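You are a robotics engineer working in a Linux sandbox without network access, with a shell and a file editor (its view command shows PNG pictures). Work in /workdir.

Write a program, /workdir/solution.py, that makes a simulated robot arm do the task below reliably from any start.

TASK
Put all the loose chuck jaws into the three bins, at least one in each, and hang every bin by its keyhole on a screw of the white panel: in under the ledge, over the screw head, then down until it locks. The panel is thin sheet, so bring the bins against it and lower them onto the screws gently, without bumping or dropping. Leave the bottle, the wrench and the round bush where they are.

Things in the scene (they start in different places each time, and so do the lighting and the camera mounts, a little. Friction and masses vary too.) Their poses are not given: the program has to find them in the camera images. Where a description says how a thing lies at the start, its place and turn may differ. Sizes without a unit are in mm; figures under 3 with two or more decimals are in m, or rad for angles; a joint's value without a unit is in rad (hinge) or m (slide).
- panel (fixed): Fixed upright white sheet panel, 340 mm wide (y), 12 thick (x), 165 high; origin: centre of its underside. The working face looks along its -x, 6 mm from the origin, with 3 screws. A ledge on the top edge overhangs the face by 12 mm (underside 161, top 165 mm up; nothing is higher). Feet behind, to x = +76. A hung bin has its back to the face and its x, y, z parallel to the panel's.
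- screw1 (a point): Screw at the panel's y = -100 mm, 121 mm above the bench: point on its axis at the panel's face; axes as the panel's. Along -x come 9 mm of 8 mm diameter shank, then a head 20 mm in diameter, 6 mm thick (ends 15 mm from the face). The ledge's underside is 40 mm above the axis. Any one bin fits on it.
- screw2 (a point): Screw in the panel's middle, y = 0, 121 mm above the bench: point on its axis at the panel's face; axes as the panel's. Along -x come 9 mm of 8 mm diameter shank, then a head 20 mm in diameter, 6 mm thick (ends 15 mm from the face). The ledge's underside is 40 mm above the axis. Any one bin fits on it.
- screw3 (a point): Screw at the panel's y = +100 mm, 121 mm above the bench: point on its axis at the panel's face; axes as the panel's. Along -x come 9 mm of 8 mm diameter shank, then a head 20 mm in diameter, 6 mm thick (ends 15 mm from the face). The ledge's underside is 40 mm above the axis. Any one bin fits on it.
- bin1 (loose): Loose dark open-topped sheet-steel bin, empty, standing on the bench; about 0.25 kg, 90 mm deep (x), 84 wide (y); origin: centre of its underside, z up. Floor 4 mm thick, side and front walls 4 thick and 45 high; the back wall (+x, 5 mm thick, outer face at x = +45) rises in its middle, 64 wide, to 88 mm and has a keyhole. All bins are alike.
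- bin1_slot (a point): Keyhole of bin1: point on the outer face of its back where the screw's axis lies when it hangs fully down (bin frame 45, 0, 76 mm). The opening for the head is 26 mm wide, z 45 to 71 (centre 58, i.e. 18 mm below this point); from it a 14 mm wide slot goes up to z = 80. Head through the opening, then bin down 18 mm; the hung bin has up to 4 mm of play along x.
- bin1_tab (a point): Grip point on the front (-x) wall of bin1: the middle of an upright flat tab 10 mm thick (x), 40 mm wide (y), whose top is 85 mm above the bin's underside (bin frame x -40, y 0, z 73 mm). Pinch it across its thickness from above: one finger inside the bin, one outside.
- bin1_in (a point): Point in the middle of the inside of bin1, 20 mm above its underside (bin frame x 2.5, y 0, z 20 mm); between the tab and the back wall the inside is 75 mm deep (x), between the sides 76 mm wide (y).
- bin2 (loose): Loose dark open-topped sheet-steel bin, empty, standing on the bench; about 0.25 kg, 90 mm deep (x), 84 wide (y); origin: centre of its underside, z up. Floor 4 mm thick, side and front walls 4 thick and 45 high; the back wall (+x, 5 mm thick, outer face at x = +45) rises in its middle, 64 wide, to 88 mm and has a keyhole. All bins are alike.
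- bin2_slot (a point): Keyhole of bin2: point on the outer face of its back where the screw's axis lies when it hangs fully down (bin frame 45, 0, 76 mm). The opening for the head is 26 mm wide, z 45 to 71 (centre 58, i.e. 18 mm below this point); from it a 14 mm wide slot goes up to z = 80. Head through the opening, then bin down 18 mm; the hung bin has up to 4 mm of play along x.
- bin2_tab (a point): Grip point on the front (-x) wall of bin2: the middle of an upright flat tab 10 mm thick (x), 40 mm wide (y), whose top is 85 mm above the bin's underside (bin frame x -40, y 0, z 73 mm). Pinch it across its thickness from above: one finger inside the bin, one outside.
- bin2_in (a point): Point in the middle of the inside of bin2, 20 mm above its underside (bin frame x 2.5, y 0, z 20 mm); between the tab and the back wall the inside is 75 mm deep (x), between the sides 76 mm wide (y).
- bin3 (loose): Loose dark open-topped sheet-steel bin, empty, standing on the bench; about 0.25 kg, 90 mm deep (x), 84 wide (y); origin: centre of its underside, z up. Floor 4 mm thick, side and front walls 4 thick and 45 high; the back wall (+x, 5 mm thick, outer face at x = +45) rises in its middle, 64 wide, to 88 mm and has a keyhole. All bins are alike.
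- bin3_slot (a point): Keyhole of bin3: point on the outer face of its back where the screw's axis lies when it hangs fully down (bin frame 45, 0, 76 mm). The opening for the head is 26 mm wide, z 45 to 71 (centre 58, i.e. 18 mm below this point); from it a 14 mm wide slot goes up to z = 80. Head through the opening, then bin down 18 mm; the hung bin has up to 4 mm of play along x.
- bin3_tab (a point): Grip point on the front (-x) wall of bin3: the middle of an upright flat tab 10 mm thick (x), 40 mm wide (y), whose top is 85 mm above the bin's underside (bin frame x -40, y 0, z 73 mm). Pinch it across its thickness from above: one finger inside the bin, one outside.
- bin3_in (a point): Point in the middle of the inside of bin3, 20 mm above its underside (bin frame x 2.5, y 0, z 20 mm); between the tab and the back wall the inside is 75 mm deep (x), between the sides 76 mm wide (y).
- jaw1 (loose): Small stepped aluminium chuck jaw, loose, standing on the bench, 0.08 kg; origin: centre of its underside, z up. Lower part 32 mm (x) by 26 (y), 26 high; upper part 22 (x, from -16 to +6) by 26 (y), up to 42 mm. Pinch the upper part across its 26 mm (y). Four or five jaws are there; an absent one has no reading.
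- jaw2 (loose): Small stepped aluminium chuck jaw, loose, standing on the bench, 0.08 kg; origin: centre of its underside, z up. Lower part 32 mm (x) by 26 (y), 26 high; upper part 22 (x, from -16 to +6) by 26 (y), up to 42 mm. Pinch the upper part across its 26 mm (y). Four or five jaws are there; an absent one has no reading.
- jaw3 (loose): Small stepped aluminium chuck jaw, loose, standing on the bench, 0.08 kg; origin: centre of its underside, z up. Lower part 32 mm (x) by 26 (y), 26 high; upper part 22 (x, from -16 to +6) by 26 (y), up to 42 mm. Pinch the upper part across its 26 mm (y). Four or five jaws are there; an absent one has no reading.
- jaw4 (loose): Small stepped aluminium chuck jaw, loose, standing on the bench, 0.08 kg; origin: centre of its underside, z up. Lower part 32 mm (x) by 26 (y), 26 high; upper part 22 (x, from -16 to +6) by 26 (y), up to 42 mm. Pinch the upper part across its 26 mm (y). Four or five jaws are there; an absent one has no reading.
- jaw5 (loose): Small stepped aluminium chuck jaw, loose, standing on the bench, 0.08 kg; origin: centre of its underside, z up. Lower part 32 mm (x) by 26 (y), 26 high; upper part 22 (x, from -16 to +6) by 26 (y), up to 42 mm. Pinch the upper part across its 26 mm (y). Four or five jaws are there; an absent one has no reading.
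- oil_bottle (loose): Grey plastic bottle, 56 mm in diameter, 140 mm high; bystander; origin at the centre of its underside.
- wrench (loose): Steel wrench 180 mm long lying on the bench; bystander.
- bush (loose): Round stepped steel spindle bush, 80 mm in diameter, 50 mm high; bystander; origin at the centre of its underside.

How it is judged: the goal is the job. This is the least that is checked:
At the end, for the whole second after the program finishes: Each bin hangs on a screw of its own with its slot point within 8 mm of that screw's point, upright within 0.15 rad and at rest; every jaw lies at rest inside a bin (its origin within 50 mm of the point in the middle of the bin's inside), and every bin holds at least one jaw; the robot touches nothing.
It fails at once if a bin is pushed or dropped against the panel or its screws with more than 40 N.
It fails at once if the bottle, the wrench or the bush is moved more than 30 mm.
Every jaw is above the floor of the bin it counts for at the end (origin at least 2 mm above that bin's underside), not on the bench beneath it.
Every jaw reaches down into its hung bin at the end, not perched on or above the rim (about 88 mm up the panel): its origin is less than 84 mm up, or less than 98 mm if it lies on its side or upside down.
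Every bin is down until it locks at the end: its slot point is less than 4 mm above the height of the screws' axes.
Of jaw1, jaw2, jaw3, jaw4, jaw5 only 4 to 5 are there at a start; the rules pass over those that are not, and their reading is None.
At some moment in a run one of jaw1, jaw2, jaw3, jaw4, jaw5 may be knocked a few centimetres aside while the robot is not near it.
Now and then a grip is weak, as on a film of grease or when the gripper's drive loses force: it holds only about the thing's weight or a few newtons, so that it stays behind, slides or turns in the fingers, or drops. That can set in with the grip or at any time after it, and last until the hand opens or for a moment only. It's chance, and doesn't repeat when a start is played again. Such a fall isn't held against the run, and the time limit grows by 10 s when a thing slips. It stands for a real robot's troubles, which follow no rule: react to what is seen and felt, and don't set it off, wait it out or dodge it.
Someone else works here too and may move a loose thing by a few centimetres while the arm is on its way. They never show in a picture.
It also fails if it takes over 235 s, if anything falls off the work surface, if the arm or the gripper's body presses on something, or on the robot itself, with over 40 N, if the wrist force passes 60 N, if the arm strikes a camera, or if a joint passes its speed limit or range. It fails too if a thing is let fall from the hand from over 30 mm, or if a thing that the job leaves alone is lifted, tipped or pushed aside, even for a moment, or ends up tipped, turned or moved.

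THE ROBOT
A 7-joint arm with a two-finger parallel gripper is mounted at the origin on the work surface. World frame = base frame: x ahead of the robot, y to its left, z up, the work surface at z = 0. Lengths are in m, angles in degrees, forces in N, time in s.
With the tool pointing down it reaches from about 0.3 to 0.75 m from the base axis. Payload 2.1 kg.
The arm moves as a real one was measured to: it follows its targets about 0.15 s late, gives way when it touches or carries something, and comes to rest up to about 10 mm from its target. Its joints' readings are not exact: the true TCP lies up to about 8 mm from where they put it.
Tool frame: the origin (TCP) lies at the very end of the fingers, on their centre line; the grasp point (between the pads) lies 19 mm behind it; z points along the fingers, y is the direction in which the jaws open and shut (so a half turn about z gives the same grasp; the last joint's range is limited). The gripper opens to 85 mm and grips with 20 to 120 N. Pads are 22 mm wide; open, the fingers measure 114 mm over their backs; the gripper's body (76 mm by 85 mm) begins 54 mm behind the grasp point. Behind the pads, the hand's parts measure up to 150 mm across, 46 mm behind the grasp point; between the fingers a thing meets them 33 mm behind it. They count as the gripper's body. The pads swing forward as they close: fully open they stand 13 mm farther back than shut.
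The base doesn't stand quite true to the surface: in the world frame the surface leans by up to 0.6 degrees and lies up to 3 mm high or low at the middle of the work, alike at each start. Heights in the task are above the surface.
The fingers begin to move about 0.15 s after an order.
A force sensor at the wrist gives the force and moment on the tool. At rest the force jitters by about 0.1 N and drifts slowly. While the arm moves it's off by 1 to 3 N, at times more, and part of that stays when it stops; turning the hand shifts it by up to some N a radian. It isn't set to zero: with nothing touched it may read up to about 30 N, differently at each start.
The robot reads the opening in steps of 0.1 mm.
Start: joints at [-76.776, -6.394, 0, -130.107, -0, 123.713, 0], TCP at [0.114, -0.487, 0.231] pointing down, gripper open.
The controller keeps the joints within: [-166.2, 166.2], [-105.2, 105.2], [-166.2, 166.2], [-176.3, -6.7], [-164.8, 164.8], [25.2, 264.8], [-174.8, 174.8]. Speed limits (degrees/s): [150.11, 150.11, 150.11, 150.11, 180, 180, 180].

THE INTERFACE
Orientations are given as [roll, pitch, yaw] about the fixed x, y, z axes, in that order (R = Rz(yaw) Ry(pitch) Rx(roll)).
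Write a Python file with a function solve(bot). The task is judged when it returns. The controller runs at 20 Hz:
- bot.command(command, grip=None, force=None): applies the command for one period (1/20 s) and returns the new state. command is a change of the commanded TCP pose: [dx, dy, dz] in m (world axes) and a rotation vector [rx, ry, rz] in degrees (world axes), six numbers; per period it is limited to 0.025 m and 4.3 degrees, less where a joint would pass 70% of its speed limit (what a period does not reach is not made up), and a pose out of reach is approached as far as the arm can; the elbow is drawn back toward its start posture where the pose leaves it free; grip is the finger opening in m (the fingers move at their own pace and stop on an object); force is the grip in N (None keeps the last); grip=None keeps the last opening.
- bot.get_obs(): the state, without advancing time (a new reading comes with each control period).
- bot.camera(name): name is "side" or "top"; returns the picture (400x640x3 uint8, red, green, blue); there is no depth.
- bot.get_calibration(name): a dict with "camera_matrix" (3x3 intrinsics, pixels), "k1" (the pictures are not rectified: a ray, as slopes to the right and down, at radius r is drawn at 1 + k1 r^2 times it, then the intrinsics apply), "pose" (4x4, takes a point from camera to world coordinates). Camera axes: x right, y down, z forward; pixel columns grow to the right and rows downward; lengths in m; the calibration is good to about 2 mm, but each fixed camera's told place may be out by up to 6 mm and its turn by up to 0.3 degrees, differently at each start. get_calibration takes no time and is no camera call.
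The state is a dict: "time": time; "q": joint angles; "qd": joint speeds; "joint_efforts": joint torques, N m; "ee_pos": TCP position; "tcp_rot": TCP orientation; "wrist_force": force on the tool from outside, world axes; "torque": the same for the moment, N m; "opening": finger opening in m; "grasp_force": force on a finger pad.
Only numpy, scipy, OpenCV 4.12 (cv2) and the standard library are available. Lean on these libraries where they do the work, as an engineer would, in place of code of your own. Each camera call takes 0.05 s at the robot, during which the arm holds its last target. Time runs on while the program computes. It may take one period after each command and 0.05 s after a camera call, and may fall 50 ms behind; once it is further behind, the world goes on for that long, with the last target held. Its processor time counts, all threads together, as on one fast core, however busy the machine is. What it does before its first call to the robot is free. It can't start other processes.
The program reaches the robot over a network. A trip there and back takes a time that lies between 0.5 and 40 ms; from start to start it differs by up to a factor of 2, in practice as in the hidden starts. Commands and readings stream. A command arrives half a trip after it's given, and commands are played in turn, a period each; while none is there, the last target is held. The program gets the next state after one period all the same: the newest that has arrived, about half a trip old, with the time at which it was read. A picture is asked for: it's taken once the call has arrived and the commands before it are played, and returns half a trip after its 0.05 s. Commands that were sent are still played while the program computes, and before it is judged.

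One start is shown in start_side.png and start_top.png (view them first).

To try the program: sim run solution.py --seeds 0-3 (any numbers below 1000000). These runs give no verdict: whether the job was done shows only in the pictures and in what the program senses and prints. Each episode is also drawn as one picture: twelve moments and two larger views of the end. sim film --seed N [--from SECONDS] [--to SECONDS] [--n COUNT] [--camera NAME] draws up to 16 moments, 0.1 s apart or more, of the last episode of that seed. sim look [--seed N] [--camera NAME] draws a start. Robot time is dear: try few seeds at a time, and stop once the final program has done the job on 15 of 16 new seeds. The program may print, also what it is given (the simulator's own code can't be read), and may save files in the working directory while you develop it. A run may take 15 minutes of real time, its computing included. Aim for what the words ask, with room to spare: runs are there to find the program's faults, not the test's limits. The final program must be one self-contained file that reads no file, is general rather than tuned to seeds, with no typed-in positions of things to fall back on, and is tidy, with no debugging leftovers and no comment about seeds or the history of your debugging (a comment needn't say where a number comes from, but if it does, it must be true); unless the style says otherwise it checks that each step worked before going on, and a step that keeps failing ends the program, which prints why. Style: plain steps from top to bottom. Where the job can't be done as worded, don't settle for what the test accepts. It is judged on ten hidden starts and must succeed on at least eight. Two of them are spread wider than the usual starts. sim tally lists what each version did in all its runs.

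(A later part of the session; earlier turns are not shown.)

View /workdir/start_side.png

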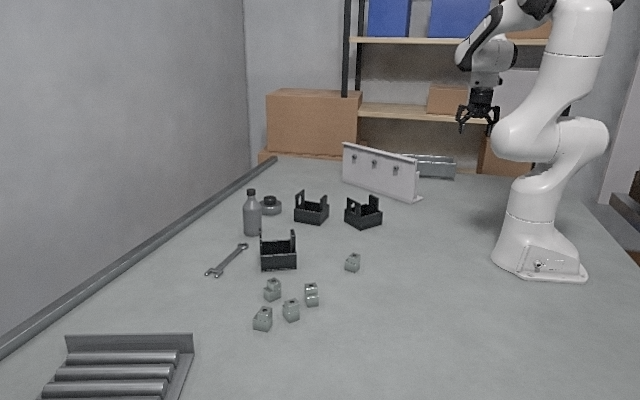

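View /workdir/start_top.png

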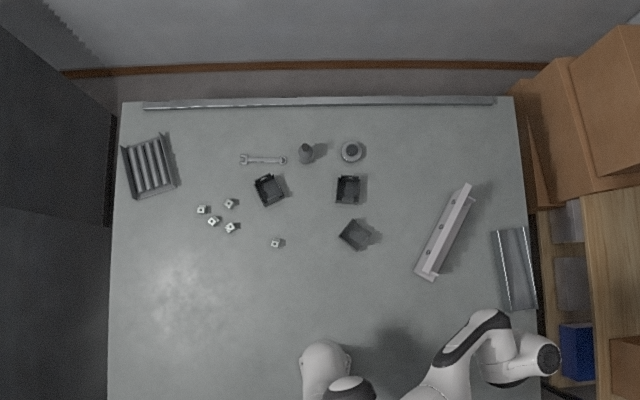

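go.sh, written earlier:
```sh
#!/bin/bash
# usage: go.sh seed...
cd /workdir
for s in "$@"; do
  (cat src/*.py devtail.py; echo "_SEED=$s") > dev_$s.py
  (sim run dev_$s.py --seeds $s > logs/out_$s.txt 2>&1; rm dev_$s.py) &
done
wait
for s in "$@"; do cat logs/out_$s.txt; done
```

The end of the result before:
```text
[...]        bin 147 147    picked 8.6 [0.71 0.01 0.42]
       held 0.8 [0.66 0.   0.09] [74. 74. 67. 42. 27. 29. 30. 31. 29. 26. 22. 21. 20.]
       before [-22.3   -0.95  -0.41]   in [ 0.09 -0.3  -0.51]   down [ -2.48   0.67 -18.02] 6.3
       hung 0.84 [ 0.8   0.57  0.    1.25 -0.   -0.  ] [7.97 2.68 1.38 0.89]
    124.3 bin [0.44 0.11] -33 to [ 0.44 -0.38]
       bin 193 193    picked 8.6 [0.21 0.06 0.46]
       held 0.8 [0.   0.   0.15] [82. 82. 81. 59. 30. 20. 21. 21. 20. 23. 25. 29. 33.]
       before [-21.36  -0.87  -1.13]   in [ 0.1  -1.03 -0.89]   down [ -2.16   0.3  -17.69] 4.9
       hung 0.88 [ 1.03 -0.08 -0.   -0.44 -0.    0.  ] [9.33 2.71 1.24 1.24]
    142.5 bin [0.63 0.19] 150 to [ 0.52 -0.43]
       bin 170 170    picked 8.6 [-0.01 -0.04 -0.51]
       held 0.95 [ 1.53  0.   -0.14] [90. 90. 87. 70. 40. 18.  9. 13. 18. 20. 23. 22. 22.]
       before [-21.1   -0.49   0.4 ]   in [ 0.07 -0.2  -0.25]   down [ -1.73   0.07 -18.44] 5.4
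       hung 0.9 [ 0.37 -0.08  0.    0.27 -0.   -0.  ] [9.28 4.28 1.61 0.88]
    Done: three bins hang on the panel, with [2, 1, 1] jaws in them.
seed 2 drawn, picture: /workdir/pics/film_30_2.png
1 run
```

```bash
cd /workdir; wc -l src/*; cat src/1_geo.py src/2_cam.py src/3_find.py
```

```bash
cd /workdir; cat src/4_rig.py src/5_arm.py
```

```bash
cd /workdir; cat src/6_scene.py
```

```bash
cd /workdir; cat src/7_job.py
```

```bash
cd /workdir; cat go.sh devtail.py vl.py ed.py; cat logs/out_9.txt; cat logs/out_5.txt; sim tally
```

```text
  177 src/1_geo.py
  194 src/2_cam.py
  226 src/3_find.py
  101 src/4_rig.py
  212 src/5_arm.py
  187 src/6_scene.py
  452 src/7_job.py
 1549 total
"""Put the chuck jaws into the three bins and hang the bins on the panel.

All poses are in the bench frame (the bench top is z = 0), in m and rad.
"""
import functools
import itertools

import cv2
import numpy as np
from scipy.optimize import least_squares
from scipy.spatial.transform import Rotation

cv2.setNumThreads(1)
MM = 0.001
DEG = np.pi / 180


class Failed(Exception):
    """A step kept failing; the message says which and why."""


# ---------------------------------------------------------------- geometry

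def pose(x=0.0, y=0.0, z=0.0, yaw=0.0):
    c, s = np.cos(yaw), np.sin(yaw)
    return np.array([[c, -s, 0, x], [s, c, 0, y], [0, 0, 1, z], [0, 0, 0, 1.0]])


def twist(six):
    """The pose with translation six[:3] and rotation vector six[3:]."""
    T = np.eye(4)
    T[:3, :3] = cv2.Rodrigues(np.array(six[3:], float))[0]
    T[:3, 3] = six[:3]
    return T


def difference(A, B):
    """Translation and rotation vector, in bench axes, that take pose B to pose A."""
    return np.r_[A[:3, 3] - B[:3, 3], Rotation.from_matrix(A[:3, :3] @ B[:3, :3].T).as_rotvec()]


def shifted(T, six):
    """Pose T moved and turned about its own origin, in bench axes."""
    out = twist(six)
    out[:3, :3] = out[:3, :3] @ T[:3, :3]
    out[:3, 3] += T[:3, 3]
    return out


def apply(T, points):
    return np.asarray(points) @ T[:3, :3].T + T[:3, 3]


def yaw_of(T):
    return np.arctan2(T[1, 0], T[0, 0])


def raised(T, height):
    return pose(z=height) @ T


def hand_pose(x, y, z, yaw):
    """The hand pointing down."""
    return pose(x, y, z, yaw) @ np.diag([1, -1, -1, 1])


def wrap(angle):
    return (angle + np.pi) % (2 * np.pi) - np.pi


def apart(A, B):
    return np.linalg.norm(A[:2, 3] - B[:2, 3])


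class Shape:
    """A union of boxes (x0, x1, y0, y1, z0, z1 in mm) with points along its convex edges."""

    def __init__(self, boxes, spacing=5, dark=False, edged=None):
        boxes = np.array(boxes, float).reshape(-1, 3, 2) * MM
        self.low, self.high, self.dark = boxes[..., 0], boxes[..., 1], dark
        self.centre = (self.low.min(0) + self.high.max(0)) / 2
        self.radius = np.linalg.norm(self.high.max(0) - self.centre)
        rows, axes = [], np.eye(3)
        edges = itertools.product(boxes[:edged], range(3), (0, 1), (0, 1))
        for number, (box, along, i, j) in enumerate(edges):
            a, b = (along + 1) % 3, (along + 2) % 3
            length = box[along, 1] - box[along, 0]
            count = max(1, round(length / (spacing * MM)))
            for k in range(count):
                point = (axes[along] * (box[along, 0] + (k + 0.5) * length / count)
                         + axes[a] * box[a, i] + axes[b] * box[b, j])
                rows.append(np.r_[point, axes[along], axes[a] * (2 * i - 1), axes[b] * (2 * j - 1), number])
        self.rows = np.array(rows)
        self.keep(slice(None))
        self.corners = self.points[self.distance(self.points + 0.2 * MM * (self.face_a + self.face_b)) > 0]
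        for i, j in ((1, 1), (1, -1), (-1, 1)):
            self.keep(self.distance(self.points + 0.2 * MM * (i * self.face_a + j * self.face_b)) > 0)

    def keep(self, which):
        self.rows = self.rows[which]
        self.points, self.tangents, self.face_a, self.face_b = np.split(self.rows[:, :12], 4, axis=1)
        self.edge = self.rows[:, 12].astype(int)
        self.blurred = np.zeros(len(self.rows), bool)       # edges that can't be told apart from the side

    def distance(self, points):
        """Distance of each point from the shape, 0 inside."""
        gap = np.maximum(np.maximum(self.low - points[:, None], points[:, None] - self.high), 0)
        return np.sqrt((gap ** 2).sum(2).min(1))


class Thing:
    """A shape at a pose."""

    def __init__(self, shape, T):
        self.shape, self.T = shape, T

    def entry(self, eye, points):
        """Where each ray from eye (0) through a point (1) first meets the thing; inf if it misses."""
        back = np.linalg.inv(self.T)
        eye = apply(back, eye)
        rays = apply(back, points) - eye + 1e-12
        a, b = (self.shape.low - eye) / rays[:, None], (self.shape.high - eye) / rays[:, None]
        near, far = np.minimum(a, b).max(2), np.maximum(a, b).min(2)
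        return np.where(near < far, near, np.inf).min(1)

    def distance(self, points):
        return self.shape.distance(apply(np.linalg.inv(self.T), points))

    def clearance(self, others, enough=0.03):
        """Least distance from the other things, or enough if that is less."""
        least = enough
        for other in others:
            for a, b in ((self, other), (other, self)):
                points = apply(np.linalg.inv(b.T) @ a.T, a.shape.corners)
                near = ((points > b.shape.low.min(0) - least) & (points < b.shape.high.max(0) + least)).all(1)
                least = b.shape.distance(points[near]).min(initial=least)
        return least


BIN = Shape([(-45, 45, -42, 42, 0, 4), (-45, 45, -42, -38, 0, 45), (-45, 45, 38, 42, 0, 45),
             (-45, -41, -42, 42, 0, 45), (40, 45, -42, 42, 0, 45), (-45, -35, -20, 20, 4, 85),
             (40, 45, -32, -13, 45, 88), (40, 45, 13, 32, 45, 88), (40, 45, -13, -7, 71, 88),
             (40, 45, 7, 13, 71, 88), (40, 45, -7, 7, 80, 88)], dark=True)
JAW = Shape([(-16, 16, -13, 13, 0, 26), (-16, 6, -13, 13, 26, 42)], spacing=4)
JAW_CROSSWISE = Shape([(-13, 13, -11, 21, 0, 26), (-13, 13, -11, 11, 26, 42)], spacing=4)
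FALLEN_JAWS = [Shape(boxes, spacing=4) for boxes in (
    [(-21, 5, -16, 16, 0, 26), (5, 21, -16, 6, 0, 26)],         # on one side
    [(-21, 5, -16, 16, 0, 26), (5, 21, -6, 16, 0, 26)],         # on the other side
    [(-21, 5, -13, 13, 0, 32), (5, 21, -13, 13, 0, 22)],        # on its back
    [(-21, 5, -13, 13, 0, 32), (5, 21, -13, 13, 10, 32)],       # on its front
    [(-16, 16, -13, 13, 16, 42), (-16, 6, -13, 13, 0, 16)])]    # upside down
PANEL = Shape([(-6, 6, -170, 170, 0, 161), (-18, 6, -170, 170, 161, 165), (6, 76, -170, 170, 0, 6),
               (6, 60, -155, -145, 6, 110), (6, 60, 145, 155, 6, 110)]
              + [(-21, -6, y - 10, y + 10, 111, 131) for y in (-100, 0, 100)], spacing=7, edged=2)
PANEL.keep((PANEL.points[:, 2] > 0) & (np.abs(PANEL.points[:, 2] - 0.163) > MM))
PANEL.blurred = PANEL.points[:, 0] < -0.007
BOTTLE = Shape([(-28, 28, -12, 12, 0, 100), (-12, 12, -28, 28, 0, 100), (-22, 22, -22, 22, 0, 110),
                (-13, 13, -13, 13, 110, 140)], spacing=10)


@functools.cache
def hand_shape(opening):
    """The gripper and the wrist in the tool frame, with the fingers this many mm open."""
    half, widest = opening / 2, 64 + 0.13 * opening
    return Shape([(-11, 11, -half - 14.5, half + 14.5, -44, 0), (-14, 14, -half - 35, half + 35, -54, -43),
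                  (-19, 19, -min(half + 46, widest), min(half + 46, widest), -68, -54),
                  (-19, 19, -widest, widest, -105, -68), (-38, 38, -43, 43, -170, -73),
                  (-55, 55, -55, 55, -300, -170)], spacing=8, dark=True)


BIN_FLOOR = 0.004
JAW_HOLE = np.array([-5, 0, 42.5]) * MM
SCREWS = [pose(-0.006, y, 0.121) for y in (-0.1, 0, 0.1)]      # in the panel's frame
HUNG = pose(-0.0035) @ twist([0, 0, 0, 0, -3 * DEG, 0]) @ pose(-0.045, 0, -0.076)      # a bin on its screw
REACH = 0.80
WORK_AREA = (0.16, 0.86, -0.66, 0.62)      # the part of the bench that is searched: x0, x1, y0, y1


# ---------------------------------------------------------------- cameras and pictures

class Camera:
    def __init__(self, calibration):
        self.K, self.k1 = np.array(calibration["camera_matrix"]), calibration["k1"]
        self.told = np.array(calibration["pose"])
        self.T = self.told.copy()

    @property
    def eye(self):
        return self.T[:3, 3]

    def project(self, points):
        p = (np.asarray(points) - self.eye) @ self.T[:3, :3]
        slope = p[..., :2] / p[..., 2:]
        slope = slope * (1 + self.k1 * (slope ** 2).sum(-1, keepdims=True))
        return slope * self.K.diagonal()[:2] + self.K[:2, 2]

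    def at_height(self, pixels, z):
        """The points at height z that are seen at these pixels."""
        slope = cv2.undistortPoints(np.array(pixels, float).reshape(-1, 1, 2), self.K,
                                    np.array([self.k1, 0, 0, 0]))[:, 0]
        rays = np.c_[slope, np.ones(len(slope))] @ self.T[:3, :3].T
        return self.eye + rays * ((z - self.eye[2]) / rays[:, 2:])


def sample(image, pixels):
    """Values of an image at an (m, n, 2) or (n, 2) array of pixel positions."""
    if not pixels.size:
        return np.zeros(pixels.shape[:-1] + image.shape[2:], np.float32)
    grid = pixels.astype(np.float32).reshape(-1, *pixels.shape[-2:])
    values = cv2.remap(image, grid, None, cv2.INTER_CUBIC, borderMode=cv2.BORDER_REPLICATE)
    return values.reshape(pixels.shape[:-1] + image.shape[2:])


def blur(image, sigma):
    return cv2.GaussianBlur(image, (0, 0), sigma)


def bench_grid(z, step):
    """Points at height z over the work area, x down the rows and y along the columns."""
    x, y = np.meshgrid(np.arange(*WORK_AREA[:2], step), np.arange(*WORK_AREA[2:], step), indexing="ij")
    return np.dstack([x, y, np.full_like(x, z)])


def peaks(score, count, spacing):
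    """Row and column of the highest values of a map that lie at least spacing cells apart."""
    score, found = score.astype(np.float32), []
    for _ in range(count):
        column, row = cv2.minMaxLoc(score)[3]
        found.append((row, column))
        cv2.circle(score, (column, row), int(spacing), -1e9, -1)
    return found


class View:
    """A grey picture, scaled so that the bench is about 1, and the camera that took it."""

    def __init__(self, camera, frames):
        self.camera = camera
        grey = np.mean([cv2.cvtColor(f, cv2.COLOR_RGB2GRAY) for f in frames], 0, dtype=np.float32)
        self.grey = grey / np.median(sample(grey, camera.project(bench_grid(0, 0.03))))
        smooth = blur(self.grey ** 2.2, 0.5) / 1.6         # edges lie true in linear light
        self.slope = np.dstack([cv2.Scharr(smooth, cv2.CV_32F, 1, 0), cv2.Scharr(smooth, cv2.CV_32F, 0, 1)]) / 32

    def edges(self, thing, others=()):
        """The thing's visible edge points: indices, pixels, image normals, and which are on its outline.

        On the outline the normal points outward. Of a dark thing only those parts of the outline
        are kept that have no dark thing behind them.
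        """
        shape, R, eye = thing.shape, thing.T[:3, :3], self.camera.eye
        points = apply(thing.T, shape.points)
        a, b = shape.face_a @ R.T, shape.face_b @ R.T
        sight = eye - points
        facing_a, facing_b = (a * sight).sum(1) > 0, (b * sight).sum(1) > 0
        outline = facing_a != facing_b
        index = np.flatnonzero(outline if shape.dark else facing_a | facing_b)
        points, outward, sight = points[index], (a + b)[index], sight[index]
        tangents = shape.tangents[index] @ R.T
        across = np.cross(tangents, sight)
        length = np.linalg.norm(across, axis=1)
        across *= (np.sign((across * outward).sum(1)) / length)[:, None]
        keep = length > 0.35 * np.linalg.norm(sight, axis=1)
        if eye[2] < 1:
            keep &= ~shape.blurred[index]
        for other in [thing] + [o for o in others if o is not thing and self.overlap(o, thing)]:
            keep &= other.entry(eye, points + 0.1 * MM * outward) > 1
            if other is not thing or shape.dark:
                beside = other.entry(eye, points + 4 * MM * across)
                keep &= beside == np.inf if shape.dark and other.shape.dark else beside > 1
        index, points = index[keep], points[keep]
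        pixels = self.camera.project(points)
        along = self.camera.project(points + MM * tangents[keep]) - pixels
        normals = along[:, ::-1] * [1, -1] / np.linalg.norm(along, axis=1, keepdims=True)
        normals *= np.sign(((self.camera.project(points + MM * across[keep]) - pixels) * normals).sum(1))[:, None]
        return index, pixels, normals, outline[index]

    def overlap(self, one, other):
        rays = np.array([apply(t.T, t.shape.centre) for t in (one, other)]) - self.camera.eye
        ranges = np.linalg.norm(rays, axis=1)
        angle = np.linalg.norm(rays[0] / ranges[0] - rays[1] / ranges[1])
        return angle < one.shape.radius / ranges[0] + other.shape.radius / ranges[1]

    def rise(self, pixels, normals):
        """Slope of the brightness along the normals."""
        return (sample(self.slope, pixels) * normals).sum(-1)

    def match(self, thing, others, reach, shift=0):
        """Look up to reach pixels across each visible edge point for the edge in the picture."""
        index, pixels, normals, _ = self.edges(thing, others)
        pixels = pixels + shift
        steps = np.arange(-reach - 0.5, reach + 0.51, 0.25)
        rise = self.rise(pixels[:, None] + steps[:, None] * normals[:, None], normals[:, None])
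        if not thing.shape.dark:
            rise = np.abs(rise)
        left, mid, right = rise[:, :-2], rise[:, 1:-1], rise[:, 2:]
        best = np.argmax(np.where((mid > left) & (mid >= right), mid, 0) * np.exp(-0.5 * (steps[1:-1] / reach) ** 2), 1)
        left, mid, right = (r[np.arange(len(best)), best] for r in (left, mid, right))
        found = (mid > left) & (mid >= right) & (mid > (0.03 if thing.shape.dark else 0.02))
        offset = steps[best + 1] + 0.125 * (left - right) / np.minimum(left - 2 * mid + right, -1e-9)
        weight = np.minimum(mid / 0.1, 1)
        return Match(self.camera, thing.shape.points[index][found], (pixels + offset[:, None] * normals)[found],
                     (normals * weight[:, None])[found], len(index))

    def hidden(self, points, things):
        """Which of the points lie behind one of the things."""
        points = np.reshape(points, (-1, 3))
        return np.any([thing.entry(self.camera.eye, points) < 1 for thing in things] + [np.zeros(len(points))], 0)

    def near_sight(self, points, blockers, radius):
        """Which of the points have one of the blockers (points) within radius of their line of sight."""
        rays = points - self.camera.eye
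        rays = rays / np.linalg.norm(rays, axis=1, keepdims=True)
        return (np.linalg.norm(np.cross(rays[:, None], blockers - self.camera.eye), axis=2) < radius).any(1)

    def match_hole(self, jaw, others, reach):
        """Look for the hole in the top of a standing jaw."""
        hole = apply(jaw.T, JAW_HOLE)
        pixel, contrast = self.dark_spot(self.camera.project(hole), reach)
        clear = not self.hidden(hole + ring(10 * MM), [o for o in others if o is not jaw]).any()
        count = 6 if clear and contrast > 0.05 else 0         # counts as three edge points each way
        return Match(self.camera, np.tile(JAW_HOLE, (count, 1)), pixel, np.tile(np.eye(2), (3, 1))[:count], count)

    def dark_spot(self, pixel, reach):
        """Position and contrast of the deepest small dark spot near a pixel."""
        steps = np.arange(-reach - 5, reach + 5.01, 0.25)
        grid = np.dstack(np.meshgrid(steps, steps)) + pixel
        patch = sample(self.grey, grid)
        depth = (blur(patch, 7) - blur(patch, 3))[20:-20, 20:-20]
        _, contrast, _, (column, row) = cv2.minMaxLoc(depth)
        near = np.maximum(depth - 0.6 * contrast, 0) + 1e-12
        near[np.linalg.norm(grid[20:-20, 20:-20] - grid[row + 20, column + 20], axis=2) > 2] = 0
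        return (grid[20:-20, 20:-20] * near[..., None]).sum((0, 1)) / near.sum(), contrast


class Match:
    """Points of a thing, the pixels where they were found, and weighted directions in which that holds."""

    def __init__(self, camera, points, pixels, normals, sought):
        self.camera, self.points, self.pixels, self.normals, self.sought = camera, points, pixels, normals, sought

    def misses(self, T):
        return ((self.camera.project(apply(T, self.points)) - self.pixels) * self.normals).sum(1)

    def hits(self, T):
        """Number of points that lie within 0.8 pixel of where pose T puts them."""
        return int((np.abs(self.misses(T)) < 0.8 * np.linalg.norm(self.normals, axis=1)).sum())


def softened(misses, scale=0.5, weight=0.7):
    """Misses as least-squares residuals in which those much larger than scale count little."""
    return weight * np.sign(misses) * np.sqrt(np.log1p((misses / scale) ** 2))


def fit(thing, views, others=(), reaches=(3, 1.5, 1.5), spread=(0.02, 0.02, 0, 0, 0, 0.3)):
    """Move a thing onto its edges in the views; return the share of its edge points that then fit.

    spread says how far it may be off along and about its own axes; 0 holds a coordinate fixed.
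    """
    start, spread = thing.T, np.array(spread)
    free, x = np.eye(6)[spread > 0] * spread, np.zeros(np.count_nonzero(spread))
    for reach in reaches:
        matches = [view.match(thing, others, reach) for view in views]

        def residuals(x):
            T = start @ twist(x @ free)
            return np.concatenate([softened(m.misses(T), reach / 3) for m in matches] + [x])

        x = least_squares(residuals, x, method="lm", max_nfev=6 * (len(x) + 1), ftol=1e-3).x
        thing.T = start @ twist(x @ free)
    return sum(m.hits(thing.T) for m in matches) / max(sum(m.sought for m in matches), 1)


# ---------------------------------------------------------------- finding things

def search_rectangle(image, step, size, bands, yaws):
    """Slide and turn a rectangle over a top-down map; return the best score and yaw at each cell.

    bands lists (from, to, weight): the mean of the map between these distances outside the
    rectangle's outline counts with this weight.
    """
    half = int((np.hypot(*size) / 2 + 0.015) / step)
    x, y = np.mgrid[-half:half + 1, -half:half + 1] * step
    scores = []
    for yaw in yaws:
        c, s = np.cos(yaw), np.sin(yaw)
        outside = np.maximum(np.abs(c * x + s * y) - size[0] / 2, np.abs(c * y - s * x) - size[1] / 2)
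        masks = [np.clip(np.minimum(outside - a, b - outside) / step + 0.5, 0, 1) for a, b, _ in bands]
        kernel = sum(band[2] * mask / mask.sum() for band, mask in zip(bands, masks))
        scores.append(cv2.filter2D(image, -1, kernel.astype(np.float32)))
    return np.max(scores, 0), yaws[np.argmax(scores, 0)]


def edge_rises(view, thing, others, shifts):
    """Mean slope of the brightness across each visible edge, for each pixel shift, and the edges' lengths."""
    index, pixels, normals, _ = view.edges(thing, others)
    member = (thing.shape.edge[index][:, None] == np.unique(thing.shape.edge[index])).astype(float)
    return view.rise(pixels + shifts[:, None], normals) @ member / member.sum(0), member.sum(0)


def edge_strength(view, thing, others):
    rise, counts = edge_rises(view, thing, others, pixel_shifts(0.4, 0.4))
    return (np.sqrt(np.abs(rise)) @ counts).max()


def find_panel(top, side):
    """The panel, from the bright strip of its ledge in the top view."""
    def clarity(panel):
        total = 0
        for view, shifts in ((top, pixel_shifts(0)), (side, pixel_shifts(2))):
            rise, counts = edge_rises(view, panel, (), shifts)
            total += (np.minimum(np.abs(rise), 0.08) @ np.sqrt(counts)).max() / np.sqrt(counts).sum()
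        return total

    step = 5 * MM
    grid = bench_grid(0.165, step)
    image = np.log(sample(top.grey, top.camera.project(grid)).clip(0.8, 1.6))
    score, yaws = search_rectangle(image, step, (0.024, 0.340), [(-0.012, 0, 1), (0, 0.012, -1)],
                                   np.arange(0, 180, 4) * DEG)
    candidates = []
    for cell in peaks(score, 4, 6):
        middle, yaw = grid[cell], yaws[cell]
        if np.dot([np.cos(yaw), np.sin(yaw), 0], side.camera.eye - middle) > 0:
            yaw += np.pi                    # the working face is the one that the side camera sees
        rough = Thing(PANEL, pose(*middle[:2], 0, yaw) @ pose(0.006))
        fit(rough, [top], reaches=(3, 1.5))
        candidates += [Thing(PANEL, rough.T @ pose(0, slide)) for slide in np.arange(-40, 41, 4) * MM]
    panel = max(candidates, key=clarity)
    fit(panel, [top], reaches=(1.5, 1.5))
    return panel


def pixel_shifts(reach, step=1.0):
    steps = np.arange(-reach, reach + step / 2, step)
    return np.array(list(itertools.product(steps, steps)))


def spot_bins(top, count, hung, arm_points):
    """Rough poses of the bins on the bench, from their dark rims; the yaw is known to a quarter turn."""
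    step = 4 * MM
    grid = bench_grid(0.040, step)
    image = np.log(sample(top.grey, top.camera.project(grid)).clip(0.3, 1.0))
    score, yaws = search_rectangle(image, step, (0.088, 0.088), [(-0.012, 0, -1), (0.002, 0.014, 1)],
                                   np.arange(0, 90, 5) * DEG)
    for thing in hung:
        score[np.linalg.norm(grid[..., :2] - thing.T[:2, 3], axis=2) < 0.07] = 0
    likely = score > 0.25
    score[likely] *= ~top.near_sight(grid[likely], arm_points, 0.07)
    return [Thing(BIN, pose(*grid[cell][:2], 0, yaws[cell])) for cell in peaks(score, count, 0.08 / step)
            if score[cell] > 0.25]


def darkness(view, thing, others):
    """How much darker than its surroundings the picture is where the thing, and no other, would be."""
    middle = np.round(view.camera.project(apply(thing.T, thing.shape.centre)))
    corners = np.array(list(itertools.product((0, 1), repeat=3)), bool)
    masks = np.zeros((2, 400, 400), np.uint8)
    for other in [thing] + [o for o in others if o is not thing and o.shape.dark]:
        boxes = np.where(corners, other.shape.high[:, None], other.shape.low[:, None])
        for box in (view.camera.project(apply(other.T, boxes)) - middle + 49.5) * 4 + 1.5:
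            cv2.fillConvexPoly(masks[int(other is not thing)], cv2.convexHull(np.round(box).astype(np.int32)), 255)
    own = cv2.resize(masks[0] & ~masks[1], (100, 100), interpolation=cv2.INTER_AREA) / 255
    patch = cv2.getRectSubPix(view.grey, (100, 100), tuple(middle))
    dark, light = np.percentile(patch[own > 0.5], 50) if own.max() > 0.5 else 0, np.percentile(patch, 65)
    return (own * np.clip(((dark + light) / 2 - patch) / max(light - dark, 0.1) * 4, -1, 1)).sum()


def outline_clarity(view, T, others):
    """How clearly the picture shows the outline of a bin at pose T, give or take a little."""
    _, pixels, normals, _ = view.edges(Thing(BIN, T), others)
    shifts = np.array(list(itertools.product(np.arange(-1.5, 1.6, 0.5), (-0.4, 0, 0.4))))
    return view.rise(pixels + shifts[:, None], normals).clip(-0.1, 0.1).sum(1).max() / max(len(pixels), 1)


def turn_bins(views, bins, others):
    """Settle which side of each bin is its back, and fit it."""
    for thing in bins + bins:
        options = []
        for quarter in range(4):
            option = Thing(BIN, thing.T @ pose(yaw=quarter * np.pi / 2))
            rest = [o for o in bins + others if o is not thing]
            fit(option, views, rest, reaches=(2.5, 1.5))
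            options.append((sum(darkness(view, option, rest) for view in views), option.T))
        thing.T = max(options, key=lambda o: o[0])[1]


def aim_side_camera(rig, side, bins):
    """Turn the side camera so that the bins found from above fall on their outlines in its picture."""
    shifts = pixel_shifts(9, 0.5)
    total = np.zeros(len(shifts))
    for thing in bins:
        scores = []
        for quarter in range(4):
            _, pixels, normals, _ = side.edges(Thing(BIN, thing.T @ pose(yaw=quarter * np.pi / 2)))
            scores.append(side.rise(pixels + shifts[:, None], normals).clip(-0.15, 0.15).sum(1))
        total += np.max(scores, 0)
    right, down = shifts[np.argmax(total)] / side.camera.K[0, 0]
    rig.set(rig.errors + np.r_[np.zeros(9), down, -right, np.zeros(12)] / rig.SPREAD)


def ring(radius, count=12):
    angles = np.arange(count) * 2 * np.pi / count
    return radius * np.c_[np.cos(angles), np.sin(angles), np.zeros(count)]


def spot_holes(top, height):
    """Points at this height where the top view has a dark spot in a small bright face."""
    grid = bench_grid(height, 2 * MM)
    depth = sample(blur(top.grey, 1.75) - blur(top.grey, 0.75), top.camera.project(grid))
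    holes = grid[(depth > 0.02) & (depth == cv2.dilate(depth, np.ones((7, 7))))]
    middle = sample(top.grey, top.camera.project(holes))
    face = sample(top.grey, top.camera.project(holes[:, None] + ring(8.5 * MM)))
    around = sample(top.grey, top.camera.project(holes[:, None] + ring(30 * MM)))
    contrast = (np.sort(face, 1)[:, 1] - middle) / face.mean(1)
    lighter = face.mean(1) / np.median(around, 1)
    return holes[(contrast > 0.33) & (lighter > 1.02)]


def jaw_at(hole, yaw):
    return Thing(JAW, pose(*hole[:2], 0, yaw) @ pose(-JAW_HOLE[0]))


def fit_hole(jaw, views, others):
    """Move a standing jaw to where the views, taken together, show its hole."""
    matches = [view.match_hole(jaw, others, 1.5) for view in views]

    def residuals(move):
        return np.concatenate([softened(m.misses(pose(*move * MM) @ jaw.T)) for m in matches] + [move / 5])
    jaw.T = pose(*least_squares(residuals, np.zeros(2), method="lm").x * MM) @ jaw.T


def turn_jaw(views, hole, others):
    """The standing jaw with its hole at this point whose edges best suit the views."""
    def strength(yaw):
        return sum(edge_strength(view, jaw_at(hole, yaw), others) for view in views)
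    yaw = max(np.arange(0, 360, 10) * DEG, key=strength)
    return jaw_at(hole, max(yaw + np.arange(-6, 7, 3) * DEG, key=strength))


def bright_blobs(top, grid):
    """How much brighter than the bench around it a jaw-sized patch is at each point."""
    bench = cv2.medianBlur(cv2.dilate((top.grey * 100).clip(1, 255).astype(np.uint8), np.ones((5, 5))), 41) / np.float32(100)
    return sample(blur((top.grey / bench - 1).clip(0, 0.3), 2.5), top.camera.project(grid))


def fit_fallen_jaw(views, point, others):
    """The fallen jaw near a point whose edges best suit the views, and how clear they are."""
    def best_near(shape, T, moves):
        total, count = 0, 0
        for view in views:
            shifts = view.camera.project(T[:3, 3] + moves) - view.camera.project(T[:3, 3])
            rise, counts = edge_rises(view, Thing(shape, T), others, shifts)
            total, count = total + np.sqrt(np.abs(rise).clip(0, 0.15)) @ counts, count + counts.sum()
        return total.max() / max(count, 60), shape, pose(*moves[np.argmax(total)]) @ T

    wide, close = (np.pad(pixel_shifts(reach, step), ((0, 0), (0, 1))) * MM for reach, step in ((8, 2), (2, 1)))
    rough = [best_near(shape, pose(*point[:2], 0, yaw), wide) for shape in FALLEN_JAWS for yaw in np.arange(0, 360, 15) * DEG]
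    clarity, shape, T = max((best_near(shape, T @ pose(yaw=turn * DEG), close)
                             for _, shape, T in sorted(rough, key=lambda r: -r[0])[:8] for turn in (-8, -4, 0, 4, 8)),
                            key=lambda r: r[0])
    return clarity, Thing(shape, T)


def find_bottle(top, side, things):
    """The bottle, from its dark cap in both views and its flanks in the side view."""
    grid = bench_grid(0, 4 * MM)
    up = np.array([0, 0, 1.0])
    caps = [sample(blur(np.log(view.grey.clip(0.2)), 5) - blur(np.log(view.grey.clip(0.2)), 2),
                   view.camera.project(grid + z * up)) for view, z in ((top, 0.140), (side, 0.134))]
    for thing in things:
        caps[0][thing.distance((grid + 0.02 * up).reshape(-1, 3)).reshape(grid.shape[:2]) < 0.025] = 0
    candidates = []
    for cell in peaks(caps[0].clip(0) * caps[1].clip(0), 25, 6):
        across = np.cross(grid[cell] - side.camera.eye, up)
        across /= np.linalg.norm(across)
        axis = grid[cell] + np.arange(0.010, 0.085, 0.005)[:, None] * up
        score = np.sqrt(max(caps[0][cell] * caps[1][cell], 0))
        for flank in (-0.028, 0.028):
            pixels = side.camera.project(axis + flank * across) + np.arange(-1.5, 1.6, 0.5)[:, None, None] * [1, 0]
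            score *= min(np.median(np.abs(side.rise(pixels, [1, 0])), 1).max(), 0.06)
        candidates.append((score, cell))
    return Thing(BOTTLE, pose(*grid[max(candidates)[1]]))


INSIDE = np.mgrid[-33:38, -35:36, 46:47].reshape(3, -1).T * MM      # a bin's inside, one point per square mm


def inside_view(top, thing):
    """The brightness at the points INSIDE a bin, as a share of the bench's around it."""
    bench = np.median(sample(top.grey, top.camera.project(apply(thing.T, ring(0.075, 24)))))
    return sample(top.grey, top.camera.project(apply(thing.T, INSIDE))) / bench


def patches(chosen):
    """Those of the chosen points INSIDE a bin that form patches, not specks or thin glints."""
    kept = cv2.morphologyEx(chosen.reshape(71, 71).astype(np.uint8), cv2.MORPH_OPEN, np.ones((7, 7)), borderValue=0)
    return INSIDE[kept.ravel() > 0]
```

```text

# ---------------------------------------------------------------- the arm's geometry and the calibration

LINKS = [twist([a, 0, 0, alpha * DEG, 0, 0]) @ pose(z=d) for a, d, alpha in [
    (0, 0.333, 0), (0, 0, -90), (0, 0.316, 90), (0.0825, 0, 90), (-0.0825, 0.384, -90), (0, 0, 90), (0.088, 0, 90)]]
FLANGE, TOOL = 0.107, 0.2804               # from joint 7 along its axis

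# The dark parts of the shut fingers, in the tool frame: their backs and the two slanting outer links.
FINGER_BACKS = Shape([(-7, 7, -13.6, 13.6, -35, -12), (-11, 11, -7, 7, -44, 0), (-7, 7, -13.6, 13.6, -44, -5)],
                     spacing=3, dark=True, edged=1)
FINGER_LINK = Shape([(-13.5, 13.5, -10, 0, -32, -4), (-13.5, 13.5, -10, 0, -40, 2)], spacing=3, dark=True, edged=1)
FINGER_LINK.keep(FINGER_LINK.points[:, 1] == 0)
SHUT_FINGERS = [(FINGER_BACKS, np.eye(4))] + [
    (FINGER_LINK, pose(yaw=yaw) @ twist([0, 0.0290, -0.0480, 42.5 * DEG, 0, 0])) for yaw in (0, np.pi)]


def joint_frames(q):
    return np.array(list(itertools.accumulate((link @ pose(yaw=a) for link, a in zip(LINKS, q)), np.matmul)))


def jacobian(frames, reach):
    axes, origins = frames[:, :3, 2], frames[:, :3, 3]
    return np.vstack([np.cross(axes, origins[6] + reach * axes[6] - origins).T, axes.T])


class Rig:
    """The errors of both cameras' poses, of the base on the bench, of the joint readings and of the finger model."""

    SPREAD = np.r_[([3.5 * MM] * 3 + [0.2 * DEG] * 3) * 2, 2 * MM, 0.35 * DEG, 0.35 * DEG, [0.25 * DEG] * 7, 1 * MM]

    def __init__(self, top, side):
        self.top, self.side = top, side
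        self.seen = []              # (thing, matches) in the first pictures
        self.finger_shots = []      # (joints, matches)
        self.touches = []           # joints with the fingertips on the bench
        self.carries = []           # (joints, pixel of the hole) where a jaw was picked and where it was put
        self.releases = []  #dbg
        self.set(np.zeros(len(self.SPREAD)))

    def set(self, errors):
        """Take on these errors, given in units of SPREAD."""
        self.errors = errors
        top, side, base, self.offsets, (self.finger_length,) = np.split(errors * self.SPREAD, [6, 12, 15, 22])
        self.base = twist(np.r_[0, 0, base, 0])
        self.top.T = self.base @ self.top.told @ twist(top)
        self.side.T = self.base @ self.side.told @ twist(side)

    def tcp(self, q):
        return self.base @ joint_frames(q + self.offsets)[6] @ pose(z=TOOL)

    def add_finger_shot(self, view, q, things):
        """Note where the outline of the shut fingers lies in a side view, if it shows clearly."""
        parts = [Thing(shape, self.tcp(q) @ T) for shape, T in SHUT_FINGERS]
        shifts, score = pixel_shifts(7, 0.5), 0
        for _, pixels, normals, _ in (view.edges(part, things) for part in parts):
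            if len(pixels) < 5:
                return
            inside, outside = (sample(view.grey, pixels + k * normals + shifts[:, None]) for k in (-1, 1))
            score = score + np.log(outside.clip(0.1) / inside.clip(0.1)).clip(-0.5, 0.7).mean(1)
        matches = [view.match(part, things, 1.5, shifts[np.argmax(score)]) for part in parts]
        for match, (_, T) in zip(matches, SHUT_FINGERS):
            match.points = apply(T, match.points)
        if all(len(match.points) >= 5 for match in matches):
            self.finger_shots.append((q, matches))

    def add_things(self, views, things, reach):
        self.seen = [(Thing(thing.shape, thing.T),
                      [(view.match_hole if thing.shape is JAW else view.match)(thing, things, reach) for view in views])
                     for thing in things]

    def carry_misses(self, picked, put):
        """A jaw is put down midway between the fingers, and as far along the pads as it was picked."""
        before, after = (apply(np.linalg.inv(self.tcp(q)), self.top.at_height(pixel, z)[0])
                         for (q, pixel), z in ((picked, JAW_HOLE[2]), (put, JAW_HOLE[2] + BIN_FLOOR)))
        return [after[1], (after[0] - before[0]) / 1.5]

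    def adjust(self, reach=1.5):
        """Fit the errors and the poses of the things seen to all that has been noted; return those poses."""
        count, scale = len(self.SPREAD), np.array([0.01, 0.01, 0.1])

        def poses(x):
            return [thing.T @ pose(dx, dy, 0, turn)
                    for (thing, _), (dx, dy, turn) in zip(self.seen, x[count:].reshape(-1, 3) * scale)]

        def residuals(x):
            self.set(x[:count])
            out = [x[:count], 0.3 * x[count:],
                   softened(np.array([self.tcp(q)[2, 3] for q in self.touches]), 1.2 * MM, 3),
                   softened(np.ravel([self.carry_misses(*carry) for carry in self.carries]), 2.4 * MM, 3)]
            shots = [(self.tcp(q) @ pose(z=self.finger_length), matches) for q, matches in self.finger_shots]
            for T, matches in shots + [(T, matches) for T, (_, matches) in zip(poses(x), self.seen)]:
                out += [softened(m.misses(T), reach / 3) for m in matches]
            return np.concatenate(out)

        x = np.r_[self.errors, np.zeros(3 * len(self.seen))]
        x = least_squares(residuals, x, method="lm", max_nfev=8 * (len(x) + 1), ftol=1e-3).x
        self.set(x[:count])
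        for (thing, _), T in zip(self.seen, poses(x)):
            thing.T = T
        return [thing.T for thing, _ in self.seen]


# ---------------------------------------------------------------- moving the arm

WRIST_RANGE = 168 * DEG


class Upset(Exception):
    """Something unexpected was seen or felt; the step has to be started again."""


def wrist_angle(hand):
    """The last joint's angle for a hand that points down."""
    return wrap(np.arctan2(hand[1, 3], hand[0, 3]) - yaw_of(hand))


def within_range(hand):
    """The hand turned as little as is needed to keep the last joint in range."""
    angle = wrist_angle(hand)
    return shifted(hand, [0, 0, 0, 0, 0, angle - np.clip(angle, -WRIST_RANGE, WRIST_RANGE)])


def line(start, goal, pivot=np.eye(4)):
    """A path for the hand, with the pivot (tool frame) going straight and the last joint going the way it can.

    Returns its length, its angle, and the pose as a function of the share covered.
    """
    bearing = np.arctan2(goal[1, 3], goal[0, 3]) - np.arctan2(start[1, 3], start[0, 3])
    spin = np.array([0, 0, 0, 0, 0, bearing - wrist_angle(goal) + wrist_angle(start)])
    first, back = start @ pivot, np.linalg.inv(pivot)
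    rest = difference(goal @ pivot, shifted(first, spin))
    return (np.linalg.norm(rest[:3]), abs(spin[5]) + np.linalg.norm(rest[3:]),
            lambda share: shifted(shifted(first, share * spin), share * rest) @ back)


class Hold:
    """A thing between the fingers: its pose T in the tool frame, and the opening and force of the grip."""

    def __init__(self, thing, grip, opening, force, weight):
        self.thing, self.T, self.opening, self.force, self.weight = thing, np.linalg.inv(grip), opening, force, weight
        self.watched = True

    def is_firm(self, state):
        return abs(state["opening"] - self.opening) < 2 * MM and state["grasp_force"] > 0.4 * self.force


class Arm:
    """Makes the TCP follow a goal pose, making up for the friction and the give in the joints."""

    PERIOD, LAG = 0.05, 3                                           # s; periods that the arm runs late
    JOINT_SPRING = np.diag([40, 30, 50, 25, 35, 25, 10.0])          # N m / rad
    FLANGE_SPRING = np.diag([750, 750, 750, 15, 15, 15.0])          # N / m and N m / rad
    JOINT_DAMPER = np.diag([4, 6, 5, 5, 3, 2, 1.0])                 # N m s / rad
    FLANGE_DAMPER = np.diag([37, 37, 37, 2, 2, 2.0])                # N s / m and N m s / rad
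    MOVING_MASS = np.diag([4, 4, 4, 0, 0, 0.0])                     # kg, as if at the flange
    FRICTION = np.array([0.15, 1.45, 0.15, 0.8, 0.6, 0.75, 0.25])   # N m
    SAG = np.array([0, -0.75, 0, 0.28, 0, 0.09, 0])                 # N m
    TRIM = np.array([1.5, 1.5, 1.5, 1.2, 0.7, 0.6, 0.3])            # N m, most that the integral may add
    JOINT_STEP = np.array([4.4] * 4 + [5.4] * 3) * DEG              # per period; the controller would drop more
    BAND = np.array([0.2, 0.1, 0.2, 0.1, 0.3, 0.15, 0.4]) * DEG     # error at which all friction is made up

    def __init__(self, bot, rig):
        self.bot, self.rig = bot, rig
        self.state = bot.get_obs()
        self.sent = joint_frames(self.q)[6] @ pose(z=TOOL)
        self.trim = np.zeros(7)
        self.held = None                # a Hold
        self.spread = 85                # mm that the empty fingers were last opened to
        self.halt()

    @property
    def q(self):
        return np.array(self.state["q"]) * DEG

    @property
    def tcp(self):
        return self.rig.tcp(self.q)

    @property
    def goal(self):
        return self.goals[-1]

    @property
    def force(self):
        return np.array(self.state["wrist_force"])

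    @property
    def opening(self):
        return self.state["opening"]

    def outline(self):
        """Points along the arm from its base to the fingertips."""
        joints = np.vstack([np.zeros(3), joint_frames(self.q)[[0, 2, 3, 4, 6], :3, 3], self.tcp[:3, 3]])
        return np.linspace(joints[:-1], joints[1:], 6).reshape(-1, 3)

    def as_things(self, hand):
        """The hand at this pose, and what it holds."""
        if self.held:
            return [Thing(hand_shape(round(self.held.opening / MM)), hand), Thing(self.held.thing.shape, hand @ self.held.T)]
        return [Thing(hand_shape(self.spread), hand)]

    def halt(self):
        """Make the present pose the goal."""
        self.goals = [self.tcp] * (self.LAG + 1)

    def step(self, goal, grip=None, force=None):
        frames, tcp = joint_frames(self.q), self.tcp
        J, at_flange = jacobian(frames, TOOL), jacobian(frames, FLANGE)
        spring = at_flange.T @ self.FLANGE_SPRING @ at_flange + self.JOINT_SPRING
        self.goals = self.goals[1:] + [goal]
        to_joints = np.linalg.pinv(J)
        behind = to_joints @ difference(self.goals[0], tcp)
        ahead = to_joints @ difference(goal, self.goals[0])
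        speed, speed_before = (to_joints @ difference(*self.goals[i:i - 2:-1]) / self.PERIOD for i in (-1, -2))
        drive = (0.9 * (at_flange.T @ self.FLANGE_DAMPER @ at_flange + self.JOINT_DAMPER) @ speed
                 + at_flange.T @ self.MOVING_MASS @ at_flange @ (speed - speed_before) / self.PERIOD)
        if np.abs(ahead).max() < 1.2 * DEG:
            self.trim += np.clip(0.12 * spring.diagonal() * behind, -0.08, 0.08)
            self.trim = np.clip(self.trim, -self.TRIM, self.TRIM)
        else:
            self.trim *= 0.85
        torque = (self.SAG + self.trim + drive + (self.held.weight if self.held else 0) * J[2]
                  + self.FRICTION * np.clip((behind + 0.5 * ahead) / self.BAND, -1, 1))
        offset = J @ np.linalg.solve(spring, torque) + difference(frames[6] @ pose(z=TOOL), tcp)
        change = difference(shifted(goal, offset), self.sent)
        if abs(self.q[6]) > WRIST_RANGE + 2 * DEG and change[5] * self.q[6] < 0:
            change[5] = 0
        change /= max(1, np.linalg.norm(change[:3]) / 0.024, np.linalg.norm(change[3:]) / (4.25 * DEG),
                      np.abs(to_joints @ change / self.JOINT_STEP).max())
        self.sent = shifted(self.sent, change)
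        self.state = self.bot.command(np.r_[change[:3], change[3:] / DEG], grip, force)
        if self.held and self.held.watched and not self.held.is_firm(self.state):
            self.held.watched = False
            pace = difference(goal, self.goals[-2])
            for share in (0.75, 0.5, 0.25, 0, 0, 0):
                self.step(shifted(self.goal, share * pace * [1, 1, pace[2] > 0, 1, 1, 1]))
            raise Upset("the grip gave way")

    def wait(self, seconds, grip=None, force=None):
        for _ in range(round(seconds / self.PERIOD)):
            self.step(self.goal, grip, force)

    def settle(self, within=1 * MM, seconds=1.5):
        good = 0
        for _ in range(round(seconds / self.PERIOD)):
            self.step(self.goal)
            error = difference(self.goal, self.tcp)
            good = good + 1 if max(np.linalg.norm(error[:3]), 0.1 * np.linalg.norm(error[3:])) < within else 0
            if good == 3:
                return
        self.resync()

    def resync(self):
        """At rest in free space: if the controller has dropped part of a command, allow for that from now on."""
        error = difference(self.goal, self.tcp)
        if np.linalg.norm(error[:3]) > 8 * MM or np.linalg.norm(error[3:]) > 2 * DEG:
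            print("   RESYNC", error)  #dbg
            self.sent = shifted(self.sent, -error)
            self.wait(0.5)

    def move(self, goal, speed=0.38, pivot=np.eye(4)):
        """Go straight to the goal through what should be free space."""
        length, angle, path = line(self.goal, goal, pivot)
        ramp = np.clip(np.sqrt(length + 0.1 * angle), 0.1, 0.45)
        cruise = max(length / speed, angle / (78 * DEG), ramp)
        pace = np.convolve(np.ones(int(np.ceil(cruise / self.PERIOD))), np.ones(round(ramp / self.PERIOD)))
        unloaded = self.force
        for share in np.cumsum(pace) / pace.sum():
            self.step(path(share))
            if np.linalg.norm(self.force - unloaded) > 22:
                self.halt()
                raise Upset("the hand ran into something")

    def feel(self, direction, distance, speed, limit):
        """Creep along a direction; stop and return True if something pushes back with more than limit."""
        start, direction = self.goal, np.asarray(direction, float)
        count = max(1, int(np.ceil(distance / speed / self.PERIOD)))
        unloaded, trim = self.force, self.trim.copy()
        for share in np.minimum(np.arange(1, count + self.LAG + 1) / count, 1):
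            self.step(shifted(start, np.r_[direction * distance * share, 0, 0, 0]))
            if (unloaded - self.force) @ direction > limit:
                reached = (self.tcp[:3, 3] - start[:3, 3]) @ direction
                self.goals = [shifted(start, np.r_[direction * reached, 0, 0, 0])] * (self.LAG + 1)
                self.trim = trim
                return True
        return False

    def lower(self, z, speed, limit=5):
        """Creep down until the TCP is at height z; True if something stops it first."""
        return self.feel([0, 0, -1], max(self.goal[2, 3] - z, 0), speed, limit)

    def close(self, force):
        """Shut the fingers and return the opening at which they stop."""
        self.wait(0.3, 0.0, force)
        for _ in range(15):
            before = self.opening
            self.wait(0.1)
            if abs(self.opening - before) < 0.25 * MM:
                break
        return self.opening

    def open(self, spread):
        self.spread = spread
        self.step(self.goal, spread * MM)

    def release(self, spread):
        """Open the fingers to spread mm, slowly at first so that the thing held settles."""
        self.held = None
        for grip in np.linspace(self.opening, min(self.opening + 0.010, spread * MM), 6):
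            self.step(self.goal, grip)
        self.open(spread)
        self.wait(0.3)
```

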